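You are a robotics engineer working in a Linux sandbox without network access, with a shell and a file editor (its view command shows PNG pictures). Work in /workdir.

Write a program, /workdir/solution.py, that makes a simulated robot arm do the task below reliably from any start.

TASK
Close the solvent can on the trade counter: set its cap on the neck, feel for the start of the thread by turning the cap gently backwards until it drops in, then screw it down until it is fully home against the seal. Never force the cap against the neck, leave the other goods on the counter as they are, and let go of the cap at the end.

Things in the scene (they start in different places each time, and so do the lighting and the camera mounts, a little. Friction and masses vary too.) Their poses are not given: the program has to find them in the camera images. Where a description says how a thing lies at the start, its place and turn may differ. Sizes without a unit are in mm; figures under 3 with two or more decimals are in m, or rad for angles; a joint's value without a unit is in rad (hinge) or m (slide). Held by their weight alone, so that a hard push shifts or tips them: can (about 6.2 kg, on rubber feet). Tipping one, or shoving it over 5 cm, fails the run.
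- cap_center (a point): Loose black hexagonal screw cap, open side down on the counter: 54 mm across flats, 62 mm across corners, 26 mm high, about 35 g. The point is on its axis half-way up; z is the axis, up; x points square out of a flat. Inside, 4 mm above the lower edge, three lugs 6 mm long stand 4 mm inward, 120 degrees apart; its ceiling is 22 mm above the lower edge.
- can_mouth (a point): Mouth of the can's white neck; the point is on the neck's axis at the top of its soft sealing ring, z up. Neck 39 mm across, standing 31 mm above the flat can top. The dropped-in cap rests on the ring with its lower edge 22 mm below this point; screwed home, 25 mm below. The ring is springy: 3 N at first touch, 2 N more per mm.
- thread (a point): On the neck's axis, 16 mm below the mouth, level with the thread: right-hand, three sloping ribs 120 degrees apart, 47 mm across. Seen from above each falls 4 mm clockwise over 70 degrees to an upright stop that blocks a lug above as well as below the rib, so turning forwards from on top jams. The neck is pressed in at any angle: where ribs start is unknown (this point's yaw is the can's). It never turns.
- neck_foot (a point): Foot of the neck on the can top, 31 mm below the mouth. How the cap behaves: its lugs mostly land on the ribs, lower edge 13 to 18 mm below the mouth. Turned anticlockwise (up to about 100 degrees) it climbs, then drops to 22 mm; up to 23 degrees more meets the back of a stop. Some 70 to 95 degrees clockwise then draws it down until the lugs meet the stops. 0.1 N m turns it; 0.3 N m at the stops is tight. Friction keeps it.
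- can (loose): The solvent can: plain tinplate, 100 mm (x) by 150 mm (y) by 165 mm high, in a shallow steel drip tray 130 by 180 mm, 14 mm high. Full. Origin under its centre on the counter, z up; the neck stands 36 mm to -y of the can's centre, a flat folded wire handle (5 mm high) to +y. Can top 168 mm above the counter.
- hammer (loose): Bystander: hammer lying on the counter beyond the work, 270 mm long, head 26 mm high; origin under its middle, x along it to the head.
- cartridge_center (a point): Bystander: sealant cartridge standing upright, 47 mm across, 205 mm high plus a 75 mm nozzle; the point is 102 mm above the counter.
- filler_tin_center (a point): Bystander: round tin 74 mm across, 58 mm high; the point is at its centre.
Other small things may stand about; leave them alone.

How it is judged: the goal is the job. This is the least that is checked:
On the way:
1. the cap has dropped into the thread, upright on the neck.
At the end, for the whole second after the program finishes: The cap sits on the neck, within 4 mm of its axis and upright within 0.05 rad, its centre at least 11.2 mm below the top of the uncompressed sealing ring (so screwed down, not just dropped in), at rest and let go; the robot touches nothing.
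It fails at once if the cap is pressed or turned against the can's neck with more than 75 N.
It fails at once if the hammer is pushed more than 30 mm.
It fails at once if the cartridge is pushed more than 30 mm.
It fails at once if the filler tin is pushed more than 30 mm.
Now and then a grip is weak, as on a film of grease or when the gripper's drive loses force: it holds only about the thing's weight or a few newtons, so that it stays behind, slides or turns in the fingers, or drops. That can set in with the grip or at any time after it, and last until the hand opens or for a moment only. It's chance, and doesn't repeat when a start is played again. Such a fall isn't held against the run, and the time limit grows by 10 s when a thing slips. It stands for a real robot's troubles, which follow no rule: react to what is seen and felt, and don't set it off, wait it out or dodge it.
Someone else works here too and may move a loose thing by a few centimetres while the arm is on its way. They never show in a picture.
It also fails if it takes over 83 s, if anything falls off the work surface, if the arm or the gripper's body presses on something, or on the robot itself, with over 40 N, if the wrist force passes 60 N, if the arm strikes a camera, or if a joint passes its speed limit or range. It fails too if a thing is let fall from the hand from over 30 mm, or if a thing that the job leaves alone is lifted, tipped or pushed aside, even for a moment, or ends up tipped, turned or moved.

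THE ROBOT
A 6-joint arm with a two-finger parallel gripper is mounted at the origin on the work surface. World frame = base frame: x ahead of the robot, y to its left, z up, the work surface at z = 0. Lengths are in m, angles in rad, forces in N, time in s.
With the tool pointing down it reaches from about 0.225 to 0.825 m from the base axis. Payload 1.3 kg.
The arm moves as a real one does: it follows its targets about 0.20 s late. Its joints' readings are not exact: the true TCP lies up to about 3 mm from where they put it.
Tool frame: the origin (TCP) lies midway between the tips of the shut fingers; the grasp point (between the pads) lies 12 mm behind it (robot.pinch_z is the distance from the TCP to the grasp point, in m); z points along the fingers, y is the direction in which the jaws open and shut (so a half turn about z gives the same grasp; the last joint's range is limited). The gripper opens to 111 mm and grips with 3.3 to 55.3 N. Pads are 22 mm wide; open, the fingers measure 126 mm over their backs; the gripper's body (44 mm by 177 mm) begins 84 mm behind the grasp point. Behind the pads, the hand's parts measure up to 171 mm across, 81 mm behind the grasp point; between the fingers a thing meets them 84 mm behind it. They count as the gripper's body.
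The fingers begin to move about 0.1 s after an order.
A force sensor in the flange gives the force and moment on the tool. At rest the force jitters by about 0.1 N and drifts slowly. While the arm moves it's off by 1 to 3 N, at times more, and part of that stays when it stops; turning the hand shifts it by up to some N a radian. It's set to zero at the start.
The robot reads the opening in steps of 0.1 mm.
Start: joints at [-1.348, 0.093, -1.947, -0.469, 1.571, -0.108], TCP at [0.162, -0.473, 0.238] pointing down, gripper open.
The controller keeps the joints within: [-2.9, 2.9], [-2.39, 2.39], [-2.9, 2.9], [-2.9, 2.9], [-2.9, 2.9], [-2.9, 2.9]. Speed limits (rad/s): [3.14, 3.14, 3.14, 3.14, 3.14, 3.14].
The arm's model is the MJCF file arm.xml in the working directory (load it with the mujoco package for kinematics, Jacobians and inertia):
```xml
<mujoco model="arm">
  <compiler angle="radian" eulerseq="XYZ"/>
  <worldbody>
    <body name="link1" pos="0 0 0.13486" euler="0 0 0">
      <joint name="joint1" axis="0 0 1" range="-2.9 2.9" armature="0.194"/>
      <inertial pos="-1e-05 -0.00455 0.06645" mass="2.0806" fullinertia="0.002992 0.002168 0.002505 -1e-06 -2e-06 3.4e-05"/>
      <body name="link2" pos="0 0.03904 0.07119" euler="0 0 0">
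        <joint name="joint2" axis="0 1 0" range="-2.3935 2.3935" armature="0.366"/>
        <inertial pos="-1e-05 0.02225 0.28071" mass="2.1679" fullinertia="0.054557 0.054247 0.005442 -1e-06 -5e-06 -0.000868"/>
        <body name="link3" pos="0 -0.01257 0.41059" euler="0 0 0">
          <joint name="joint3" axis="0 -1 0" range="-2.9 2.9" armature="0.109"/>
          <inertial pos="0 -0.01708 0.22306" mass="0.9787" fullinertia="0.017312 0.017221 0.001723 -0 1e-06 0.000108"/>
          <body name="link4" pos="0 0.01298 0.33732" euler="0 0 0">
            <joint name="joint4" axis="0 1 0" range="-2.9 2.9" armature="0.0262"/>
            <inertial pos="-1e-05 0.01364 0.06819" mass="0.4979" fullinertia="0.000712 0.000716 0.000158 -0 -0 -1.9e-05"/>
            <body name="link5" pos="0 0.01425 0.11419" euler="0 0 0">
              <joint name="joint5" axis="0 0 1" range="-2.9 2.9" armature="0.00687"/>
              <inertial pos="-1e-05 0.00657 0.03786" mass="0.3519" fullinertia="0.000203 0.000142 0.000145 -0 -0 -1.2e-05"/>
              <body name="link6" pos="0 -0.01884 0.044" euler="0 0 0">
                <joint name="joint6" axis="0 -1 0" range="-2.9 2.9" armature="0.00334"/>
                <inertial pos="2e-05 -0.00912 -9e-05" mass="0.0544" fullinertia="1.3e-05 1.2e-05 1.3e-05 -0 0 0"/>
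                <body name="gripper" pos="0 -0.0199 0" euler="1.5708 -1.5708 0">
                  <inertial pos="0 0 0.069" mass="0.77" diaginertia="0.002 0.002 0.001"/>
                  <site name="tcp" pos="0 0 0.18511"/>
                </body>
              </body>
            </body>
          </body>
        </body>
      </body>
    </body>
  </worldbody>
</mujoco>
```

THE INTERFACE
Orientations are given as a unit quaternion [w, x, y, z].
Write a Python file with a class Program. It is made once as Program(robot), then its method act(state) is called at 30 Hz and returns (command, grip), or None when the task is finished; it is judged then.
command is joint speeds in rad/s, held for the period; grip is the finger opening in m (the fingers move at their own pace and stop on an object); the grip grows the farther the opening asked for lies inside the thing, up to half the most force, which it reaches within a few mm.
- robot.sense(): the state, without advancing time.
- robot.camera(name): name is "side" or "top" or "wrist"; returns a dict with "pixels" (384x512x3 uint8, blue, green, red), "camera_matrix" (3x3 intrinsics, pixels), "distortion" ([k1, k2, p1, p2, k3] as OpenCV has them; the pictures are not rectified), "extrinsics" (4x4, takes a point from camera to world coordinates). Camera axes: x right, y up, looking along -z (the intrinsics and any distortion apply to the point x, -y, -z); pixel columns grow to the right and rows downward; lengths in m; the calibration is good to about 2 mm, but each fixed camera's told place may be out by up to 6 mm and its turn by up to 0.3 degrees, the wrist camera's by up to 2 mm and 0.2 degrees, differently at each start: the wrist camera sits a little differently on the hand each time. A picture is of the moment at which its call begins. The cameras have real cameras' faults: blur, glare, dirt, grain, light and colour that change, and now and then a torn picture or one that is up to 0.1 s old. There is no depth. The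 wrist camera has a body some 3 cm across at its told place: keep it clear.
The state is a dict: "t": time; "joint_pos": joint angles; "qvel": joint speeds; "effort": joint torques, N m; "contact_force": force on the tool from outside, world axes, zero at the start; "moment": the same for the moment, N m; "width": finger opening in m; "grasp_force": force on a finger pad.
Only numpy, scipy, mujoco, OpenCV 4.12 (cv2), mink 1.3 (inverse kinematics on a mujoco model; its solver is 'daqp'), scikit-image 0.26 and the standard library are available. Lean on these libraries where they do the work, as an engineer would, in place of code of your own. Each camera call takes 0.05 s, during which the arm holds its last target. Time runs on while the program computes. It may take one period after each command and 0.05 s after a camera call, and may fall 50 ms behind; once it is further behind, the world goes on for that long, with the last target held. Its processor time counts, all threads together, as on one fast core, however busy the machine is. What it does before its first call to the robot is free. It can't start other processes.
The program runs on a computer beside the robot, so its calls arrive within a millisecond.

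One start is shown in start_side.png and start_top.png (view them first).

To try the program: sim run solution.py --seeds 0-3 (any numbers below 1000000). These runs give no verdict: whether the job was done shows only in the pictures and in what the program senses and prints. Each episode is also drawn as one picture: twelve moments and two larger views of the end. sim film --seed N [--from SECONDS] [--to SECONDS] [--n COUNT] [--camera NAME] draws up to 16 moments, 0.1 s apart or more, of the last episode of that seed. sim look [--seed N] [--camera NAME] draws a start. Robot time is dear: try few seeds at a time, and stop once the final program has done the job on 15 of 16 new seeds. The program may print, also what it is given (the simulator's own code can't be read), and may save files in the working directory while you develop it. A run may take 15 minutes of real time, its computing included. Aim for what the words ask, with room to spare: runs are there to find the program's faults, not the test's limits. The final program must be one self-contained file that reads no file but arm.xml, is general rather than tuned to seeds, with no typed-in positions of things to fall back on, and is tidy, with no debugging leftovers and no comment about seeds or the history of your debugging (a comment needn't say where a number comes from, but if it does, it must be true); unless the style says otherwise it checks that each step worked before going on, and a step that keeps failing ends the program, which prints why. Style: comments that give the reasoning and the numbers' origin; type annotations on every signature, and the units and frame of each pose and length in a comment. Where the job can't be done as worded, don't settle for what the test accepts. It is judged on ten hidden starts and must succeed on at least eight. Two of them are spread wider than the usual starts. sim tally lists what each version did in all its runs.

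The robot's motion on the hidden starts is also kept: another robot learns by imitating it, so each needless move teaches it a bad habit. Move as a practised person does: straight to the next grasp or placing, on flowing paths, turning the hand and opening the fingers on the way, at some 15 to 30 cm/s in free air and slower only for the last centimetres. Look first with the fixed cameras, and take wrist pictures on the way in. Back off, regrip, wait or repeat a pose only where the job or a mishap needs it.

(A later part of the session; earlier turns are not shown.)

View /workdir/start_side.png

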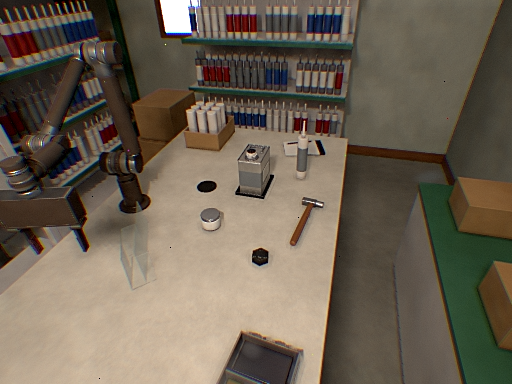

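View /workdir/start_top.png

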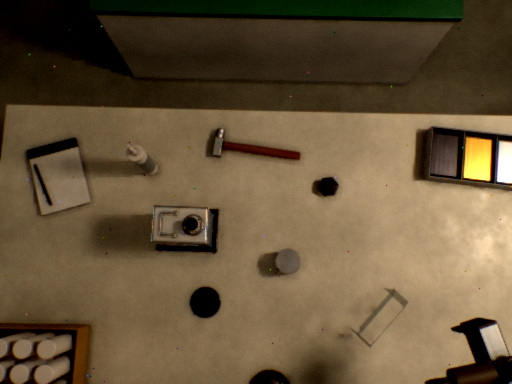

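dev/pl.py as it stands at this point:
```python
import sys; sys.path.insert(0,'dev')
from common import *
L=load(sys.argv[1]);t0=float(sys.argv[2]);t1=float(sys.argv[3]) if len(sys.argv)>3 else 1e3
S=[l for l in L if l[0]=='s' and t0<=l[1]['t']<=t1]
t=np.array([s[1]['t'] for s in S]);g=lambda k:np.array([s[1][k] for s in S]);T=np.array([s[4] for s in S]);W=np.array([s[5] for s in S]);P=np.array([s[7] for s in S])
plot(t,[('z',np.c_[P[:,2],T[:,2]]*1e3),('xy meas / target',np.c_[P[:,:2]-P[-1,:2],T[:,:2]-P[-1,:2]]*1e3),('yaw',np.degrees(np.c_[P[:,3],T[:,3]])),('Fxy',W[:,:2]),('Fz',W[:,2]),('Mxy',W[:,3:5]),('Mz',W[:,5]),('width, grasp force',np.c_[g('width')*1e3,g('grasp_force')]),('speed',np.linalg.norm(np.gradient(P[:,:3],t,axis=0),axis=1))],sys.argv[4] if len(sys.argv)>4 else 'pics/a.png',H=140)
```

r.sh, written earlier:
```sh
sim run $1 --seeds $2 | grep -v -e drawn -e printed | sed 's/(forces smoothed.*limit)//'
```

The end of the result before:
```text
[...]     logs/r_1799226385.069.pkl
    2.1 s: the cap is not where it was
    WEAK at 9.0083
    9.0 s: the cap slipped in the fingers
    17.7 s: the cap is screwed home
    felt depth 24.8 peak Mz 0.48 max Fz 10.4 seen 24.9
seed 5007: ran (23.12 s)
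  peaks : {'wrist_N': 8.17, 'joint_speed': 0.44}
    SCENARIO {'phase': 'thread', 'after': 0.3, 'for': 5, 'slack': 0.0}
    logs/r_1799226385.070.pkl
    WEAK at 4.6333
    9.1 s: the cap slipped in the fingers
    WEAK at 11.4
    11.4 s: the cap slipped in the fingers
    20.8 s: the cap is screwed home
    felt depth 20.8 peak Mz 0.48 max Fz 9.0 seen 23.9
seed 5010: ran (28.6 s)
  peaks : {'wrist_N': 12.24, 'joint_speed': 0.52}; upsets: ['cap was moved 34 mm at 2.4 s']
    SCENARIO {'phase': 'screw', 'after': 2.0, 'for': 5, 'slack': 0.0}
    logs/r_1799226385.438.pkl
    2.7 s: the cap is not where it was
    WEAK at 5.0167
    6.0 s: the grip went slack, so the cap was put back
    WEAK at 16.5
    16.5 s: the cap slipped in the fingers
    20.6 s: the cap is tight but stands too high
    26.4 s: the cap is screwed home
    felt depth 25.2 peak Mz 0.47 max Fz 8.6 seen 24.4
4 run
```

```bash
cd /workdir && python dev/pl.py logs/r_1799226385.070.pkl 8 40 pics/a.png; python dev/pl.py logs/r_1799226385.438.pkl 11 40 pics/b.png
```

View /workdir/pics/a.png

View /workdir/pics/b.png

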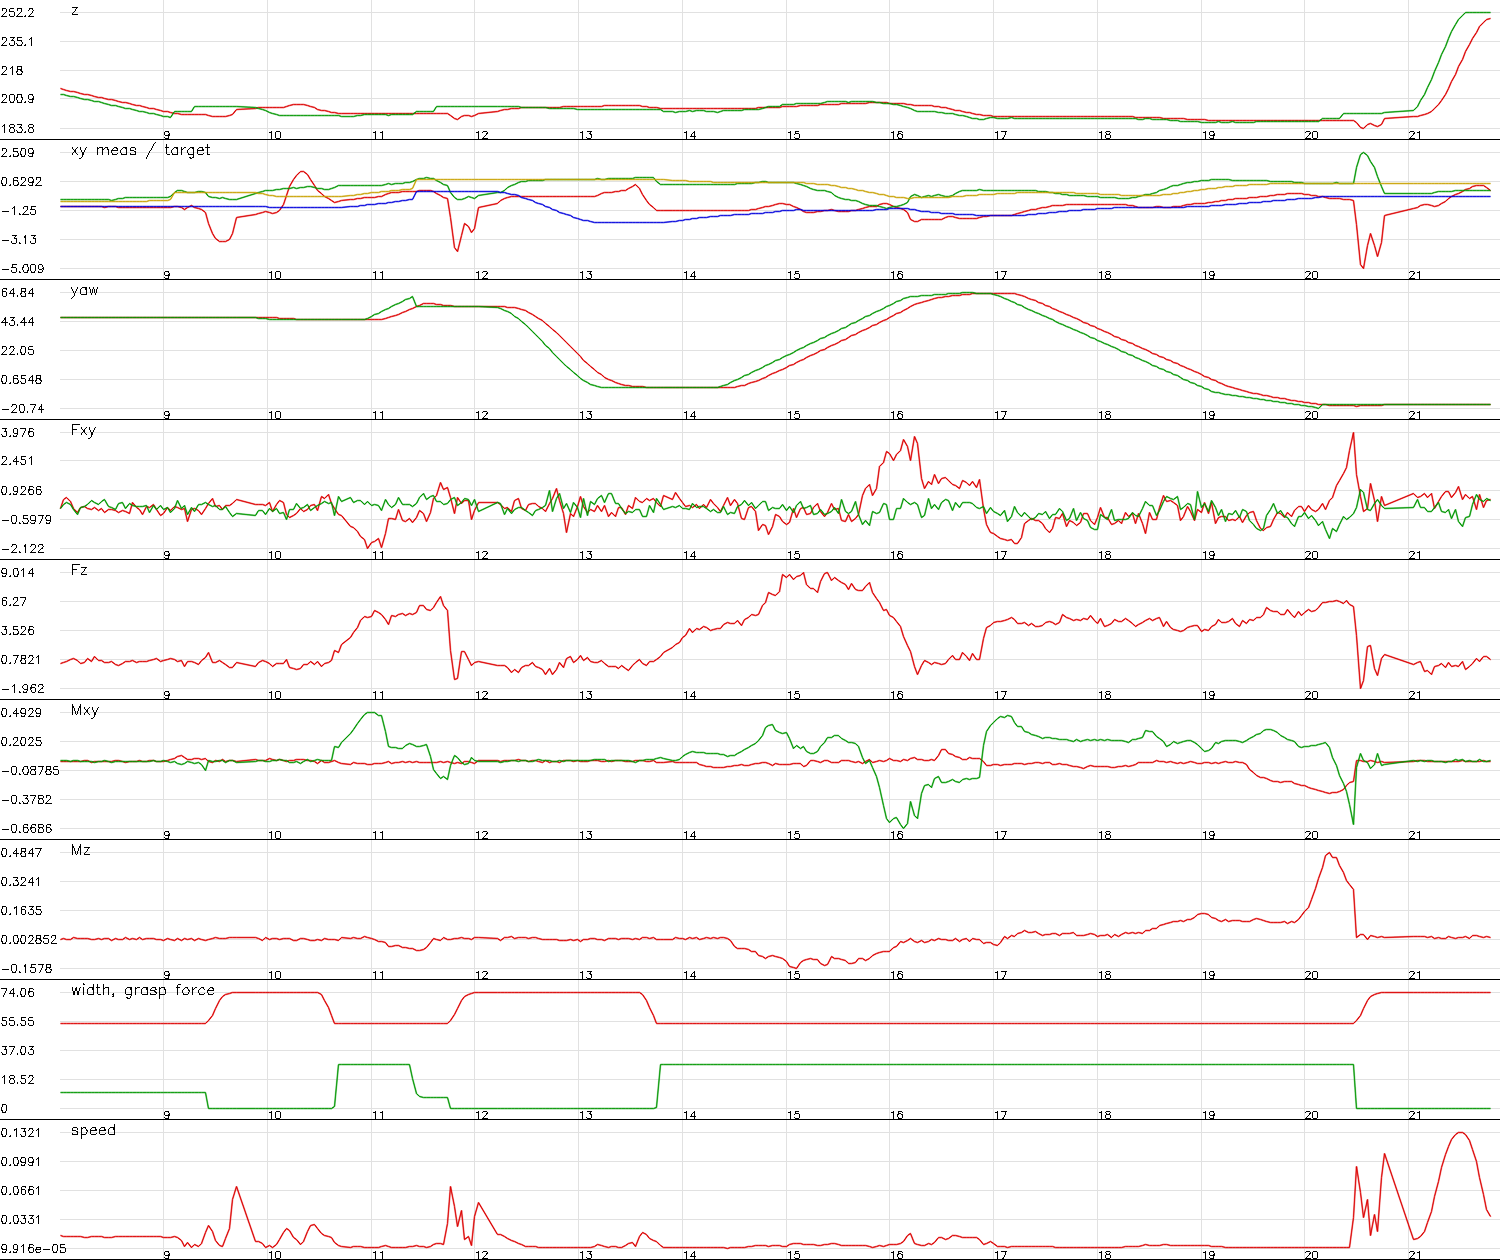

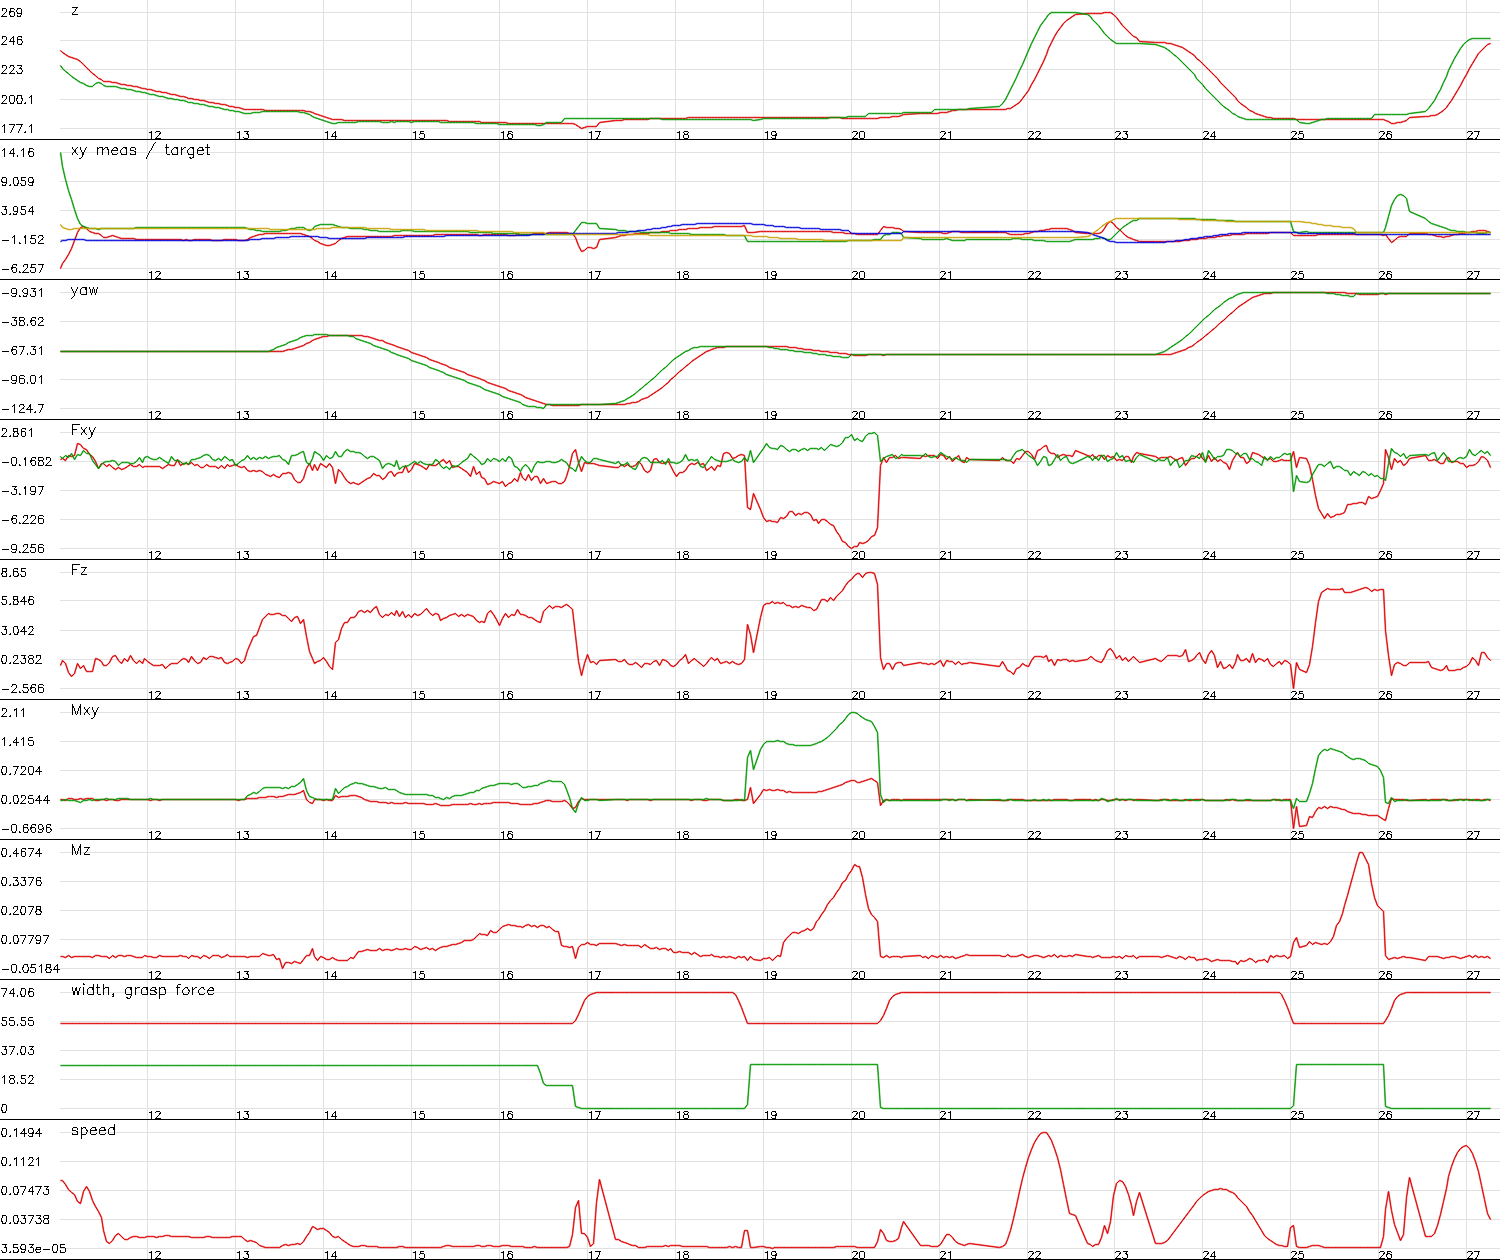

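```bash
cd /workdir && cat dev/show.py; python dev/show.py logs/r_1799226385.438.pkl 20.2 21.5 6; grep -n "def fit_outline" -B32 -A45 src/b_vision.py
```

View /workdir/pics/a.png

```text
import sys; sys.path.insert(0,'dev')
from common import *
L=load(sys.argv[1]);C=[l for l in L if l[0]=='c' and float(sys.argv[2])<=l[3]['t']<=float(sys.argv[3])]
n=int(sys.argv[4]) if len(sys.argv)>4 else 12
C=[C[i] for i in sorted(set(np.linspace(0,len(C)-1,n).round().astype(int)))];ims=[]
for l in C:
    im=(255*(l[2]['pixels']/255)**.7).astype(np.uint8);cv2.putText(im,f"{l[1]} {l[3]['t']:.2f}",(5,20),0,.6,(0,255,255),2);ims.append(im)
cv2.imwrite('pics/a.png',tile(ims,4))
79-        skirt = np.sum((eye[:2] - rim) * normals, -1) * CAP_HEIGHT / (eye[2] - lower_edge)
80-        return at_height(rim, lower_edge + CAP_HEIGHT), normals, np.maximum(skirt, 0)
81-    return outline
82-
83-
84-def ring_outline(eye: Array) -> Outline:
85-    """The black sealing ring seen from `eye`: its lower edge on the near side, else its upper."""
86-    def outline(xy: Array, yaw: float) -> tuple[Array, Array, Array]:
87-        normals = unit(np.arange(48) * np.pi / 24)
88-        rim = xy + RING_RADIUS * normals
89-        facing = np.sum((eye[:2] - rim) * normals, -1) > 0
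90-        return at_height(rim, MOUTH_Z - RING_HEIGHT * facing), normals, np.zeros(len(rim))
91-    return outline
92-
93-
94-def find_edges(picture: Picture, points: Array, normals: Array, inward: float, outward: Array,
95-               pixel: float) -> tuple[Array, Array]:
96-    """Offset (m) and strength of the strongest dark-to-light edge along each point's normal, from
97-    `inward` inside the point to `outward` outside it (m); `pixel` is a pixel's width there, m."""
98-    step, window = pixel / 2, 4
99-    offsets = step * np.arange(-int(inward / step) - window - 1, int(outward.max() / step) + window + 2)
100-    shade = picture.read(points[:, None] + offsets[:, None] * at_height(normals, 0.0)[:, None])
101-    offsets = offsets[1:-1]
102-    slopes = shade[:, 2:] - shade[:, :-2]
103-    allowed = (offsets <= outward[:, None])[:, window:-window]
104-    peak = (slopes[:, window:-window] * allowed).argmax(1) + window
105-    rows, near = np.arange(len(points))[:, None], peak[:, None] + np.arange(-window, window + 1)
106-    # The logarithm drags a blurred edge towards its dark side, so place it by plain brightness.
107-    rise = np.maximum(np.exp(shade[:, 2:]) - np.exp(shade[:, :-2]), 1e-3)[rows, near] ** 2
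108-    return np.sum(rise * offsets[near], 1) / rise.sum(1), slopes[rows[:, 0], peak]
109-
110-
111:def fit_outline(picture: Picture, outline: Outline, xy: Array, yaw: float, doubt: float) -> Sighting:
112-    """Pull an outline onto the dark-to-light edges within `doubt` (m) of a guess (m, rad)."""
113-    pixel = picture.pixel_size(outline(xy, yaw)[0].mean(0))
114-    growth, support = 0.0, 0.0
115-    for reach in np.maximum(np.geomspace(doubt, 0.002, 4), 2 * pixel):
116-        points, normals, skirt = outline(xy, yaw)
117-        edges, strength = find_edges(picture, points, normals, reach, reach + skirt, pixel)
118-        found = strength > 0.04
119-
120-        # Each edge's offset is linear in a shift, a turn (as arc length at the rim) and a growth.
121-        arms = points[:, :2] - xy
122-        turning = (arms[:, 0] * normals[:, 1] - arms[:, 1] * normals[:, 0]) / CAP_APOTHEM
123-        design = np.c_[normals, turning, np.ones(len(points))]
124-        damping = np.diag([0.01, 0.01, 0.01, 3.0])
125-        trust = found * np.minimum(strength, 0.25) / 0.25 * np.where(skirt > pixel, 0.4, 1.0)
126-        weights, wanted = trust * np.where(skirt > pixel, 0.1, 1.0), edges - skirt / 2
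127-        for _ in range(6):  # reweighted least squares: shadows and fingers give stray edges
128-            weighted = design.T * weights
129-            change = np.linalg.solve(weighted @ design + damping, weighted @ wanted)
130-            wanted = edges - skirt * (edges - design @ change > skirt / 2)
131-            misfit = wanted - design @ change
132-            weights = trust / (1 + (misfit / (0.7 * pixel)) ** 2)
133-        xy, yaw, growth = xy + change[:2], yaw + change[2] / CAP_APOTHEM, change[3]
134-        support = np.mean(found & (np.abs(misfit) < max(0.6 * pixel, 0.0008)))
135-    return Sighting(xy, float(yaw), float(support), float(growth))
136-
137-
138-def highest_peaks(scores: Array, count: int) -> Array:
139-    """Indices (count, 2) of the highest local maxima of a 2-D array."""
140-    peaks = np.argwhere(scores == cv2.dilate(scores, np.ones((9, 9))))
141-    return peaks[np.argsort(-scores[tuple(peaks.T)])[:count]]
142-
143-
144-def dark_spots(picture: Picture, places: Array, z: float, count: int) -> list[tuple[Array, float]]:
145-    """The `count` places of a grid, at height `z` (m), that best look like a dark patch of the cap's
146-    size with light all round, each with that contrast."""
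147-    inner, outer = 0.024, 0.041  # m: inside the flats; outside the corners and the sides that show
148-    step = places[1, 0, 0] - places[0, 0, 0]
149-    plan = picture.read(at_height(places, z))
150-    side = int(round(1.6 * inner / step)) | 1
151-    margin = int(np.ceil(outer / step))
152-    padded = np.pad(cv2.blur(plan, (3, 3)), margin, mode="edge")
153-    shifts = margin + np.round(unit(np.arange(12) * np.pi / 6) * outer / step).astype(int)
154-    ring = np.sort([padded[i:i + plan.shape[0], j:j + plan.shape[1]] for i, j in shifts], axis=0)
155-    # The ring's darker parts decide, bar the darkest: one dark neighbour is allowed.
156-    contrast = ring[1:5].mean(0) - cv2.blur(plan, (side, side))
```

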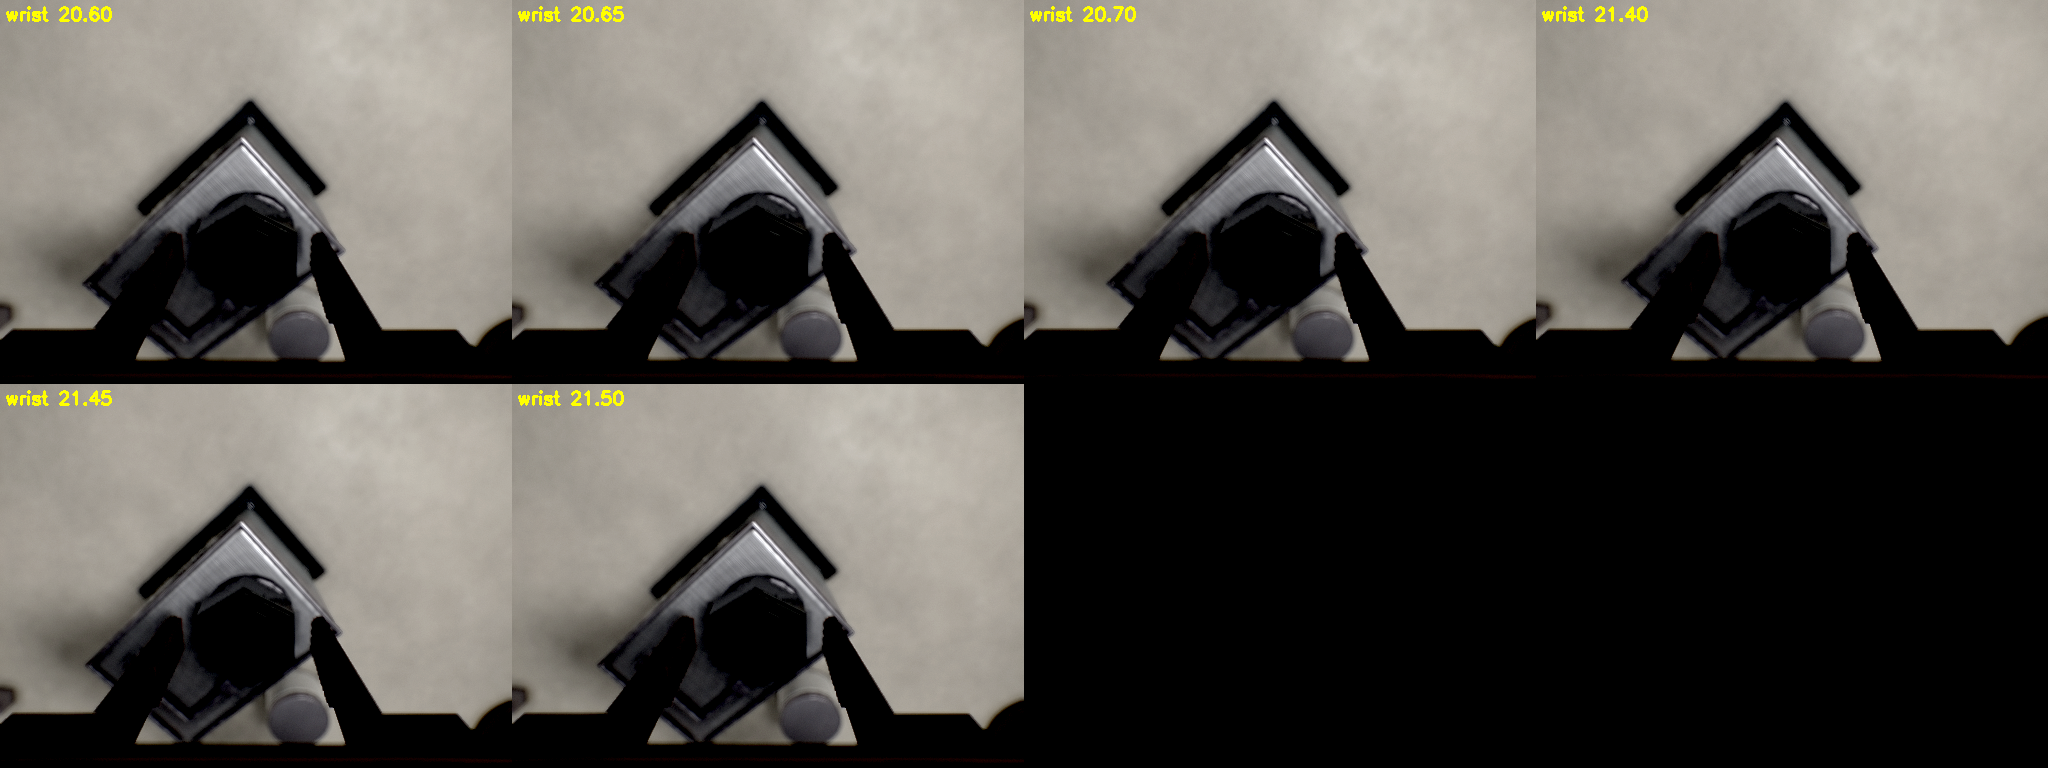

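```bash
cd /workdir && awk 'length>120' solution.py | wc -l; python -m pyflakes solution.py 2>&1 | head; sh dev/r.sh solution.py 6000-6007
```

```text
0
seed 6000: ran (18.28 s)
  peaks : {'wrist_N': 10.72, 'joint_speed': 0.42}; upsets: ['cap was moved 20 mm at 2.2 s']
    2.9 s: the cap is not where it was
    16.0 s: the cap is screwed home
seed 6001: ran (18.62 s)
  peaks : {'wrist_N': 5.82, 'joint_speed': 0.4}
    16.4 s: the cap is screwed home
seed 6002: ran (16.65 s)
  peaks : {'wrist_N': 10.71, 'joint_speed': 0.39}; upsets: ['cap was moved 30 mm at 1.9 s']
    2.3 s: the cap is not where it was
    14.4 s: the cap is screwed home
seed 6003: ran (17.63 s)
  peaks : {'wrist_N': 11.57, 'joint_speed': 0.49}
    15.4 s: the cap is screwed home
seed 6004: ran (18.83 s)
  peaks : {'wrist_N': 12.53, 'joint_speed': 0.44}
    16.6 s: the cap is screwed home
seed 6005: ran (18.35 s)
  peaks : {'wrist_N': 8.78, 'joint_speed': 0.38}; upsets: ['cap was moved 30 mm at 2.3 s']
    2.8 s: the cap is not where it was
    16.1 s: the cap is screwed home
seed 6006: ran (20.37 s)
  peaks : {'wrist_N': 12.73, 'joint_speed': 0.48}
    2.6 s: the cap is not where it was
    18.1 s: the cap is screwed home
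seed 6007: ran (18.98 s)
  peaks : {'wrist_N': 11.61, 'joint_speed': 0.42}
    16.7 s: the cap is screwed home
8 run
```

```bash
cd /workdir && sh dev/r.sh solution.py 6008-6015; sim tally | tail -3; ls -t pics | head -20
```

```text
seed 6008: ran (20.17 s, 0.05 s of it while the program computed)
  peaks : {'wrist_N': 6.69, 'joint_speed': 0.42}
    9.0 s: the cap slipped in the fingers
    17.9 s: the cap is screwed home
seed 6009: ran (18.62 s, 0.07 s of it while the program computed)
  peaks : {'wrist_N': 12.66, 'joint_speed': 0.43}
    16.4 s: the cap is screwed home
seed 6010: ran (17.95 s)
  peaks : {'wrist_N': 9.71, 'joint_speed': 0.41}; upsets: ['cap was moved 23 mm at 3.2 s']
    15.7 s: the cap is screwed home
seed 6011: ran (16.99 s, 0.11 s of it while the program computed)
  peaks : {'wrist_N': 7.37, 'joint_speed': 0.32}; upsets: ['cap was moved 17 mm at 2.5 s']
    2.9 s: the cap is not where it was
    14.7 s: the cap is screwed home
seed 6012: ran (21.72 s)
  peaks : {'wrist_N': 9.88, 'joint_speed': 0.46}
    10.3 s: the cap slipped in the fingers
    19.4 s: the cap is screwed home
seed 6013: ran (16.8 s)
  peaks : {'wrist_N': 12.4, 'joint_speed': 0.49}; upsets: ['cap was moved 26 mm at 1.4 s']
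    1.6 s: the cap is not where it was
    14.6 s: the cap is screwed home
seed 6014: ran (17.98 s)
  peaks : {'wrist_N': 13.42, 'joint_speed': 0.41}
    15.7 s: the cap is screwed home
seed 6015: ran (16.88 s)
  peaks : {'wrist_N': 5.65, 'joint_speed': 0.35}
    14.6 s: the cap is screwed home
8 run
version 13, dev/injected.py: 1 runs, on seeds 5015; peak wrist force 6 N, highest fall 0 mm, largest shift of a thing to be left alone 0 mm
version 14, dev/injected.py: 4 runs, on seeds 5002,5007,5010,5015; peak wrist force 12 N, highest fall 2 mm, largest shift of a thing to be left alone 0 mm
version 15, solution.py as it stands: 16 runs, on seeds 6000-6015; peak wrist force 13 N, highest fall 1 mm, largest shift of a thing to be left alone 0 mm
film_113_6015.png
film_113_6014.png
film_113_6013.png
film_113_6012.png
film_113_6011.png
film_113_6010.png
film_113_6009.png
film_113_6008.png
film_105_6007.png
film_105_6006.png
film_105_6005.png
film_105_6004.png
film_105_6003.png
film_105_6002.png
film_105_6001.png
film_105_6000.png
a.png
b.png
film_97_5015.png
film_97_5010.png
```

```bash
cd /workdir && python - <<'E'
import cv2,glob,numpy as np
fs=sorted(glob.glob('pics/film_1??_60??.png'),key=lambda f:f[-8:])
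ims=[]
for f in fs:
    im=cv2.imread(f)[675:,:600];im=(255*(im/255)**.7).astype(np.uint8);im=cv2.resize(im,(480,360));cv2.putText(im,f[-8:-4],(380,25),0,.8,(0,255,255),2);ims.append(im)
cv2.imwrite('pics/a.png',np.vstack([np.hstack(ims[i:i+4]) for i in range(0,16,4)]))
E
cat src/[a-d]_*.py | cmp - solution.py && wc -l solution.py; grep -n -i -e seed -e debug -e "open(" solution.py
```

View /workdir/pics/a.png

```text
1123 solution.py
```

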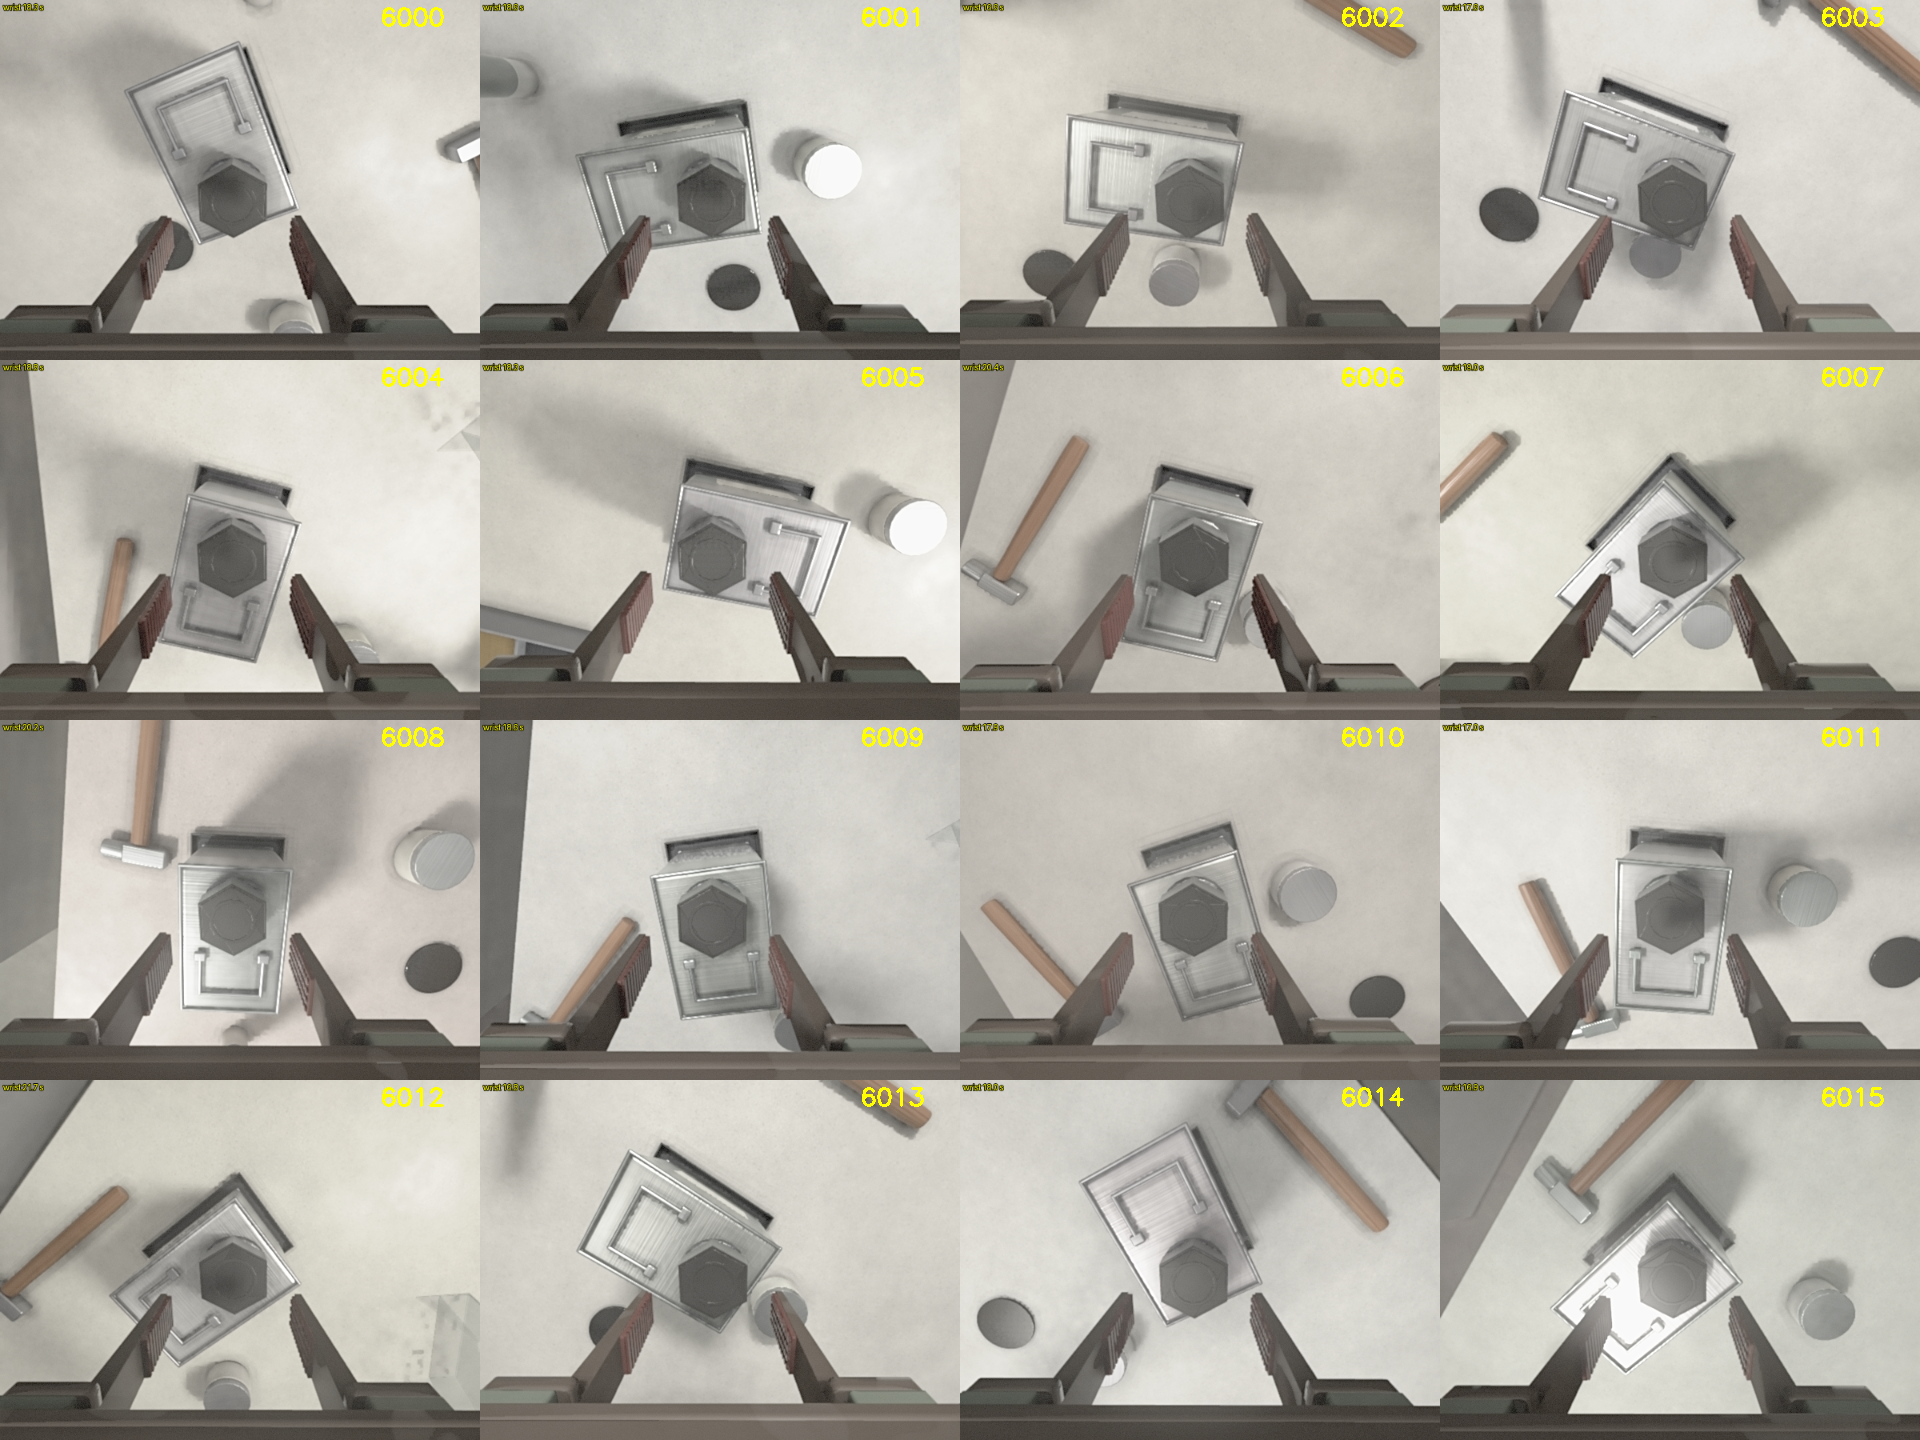

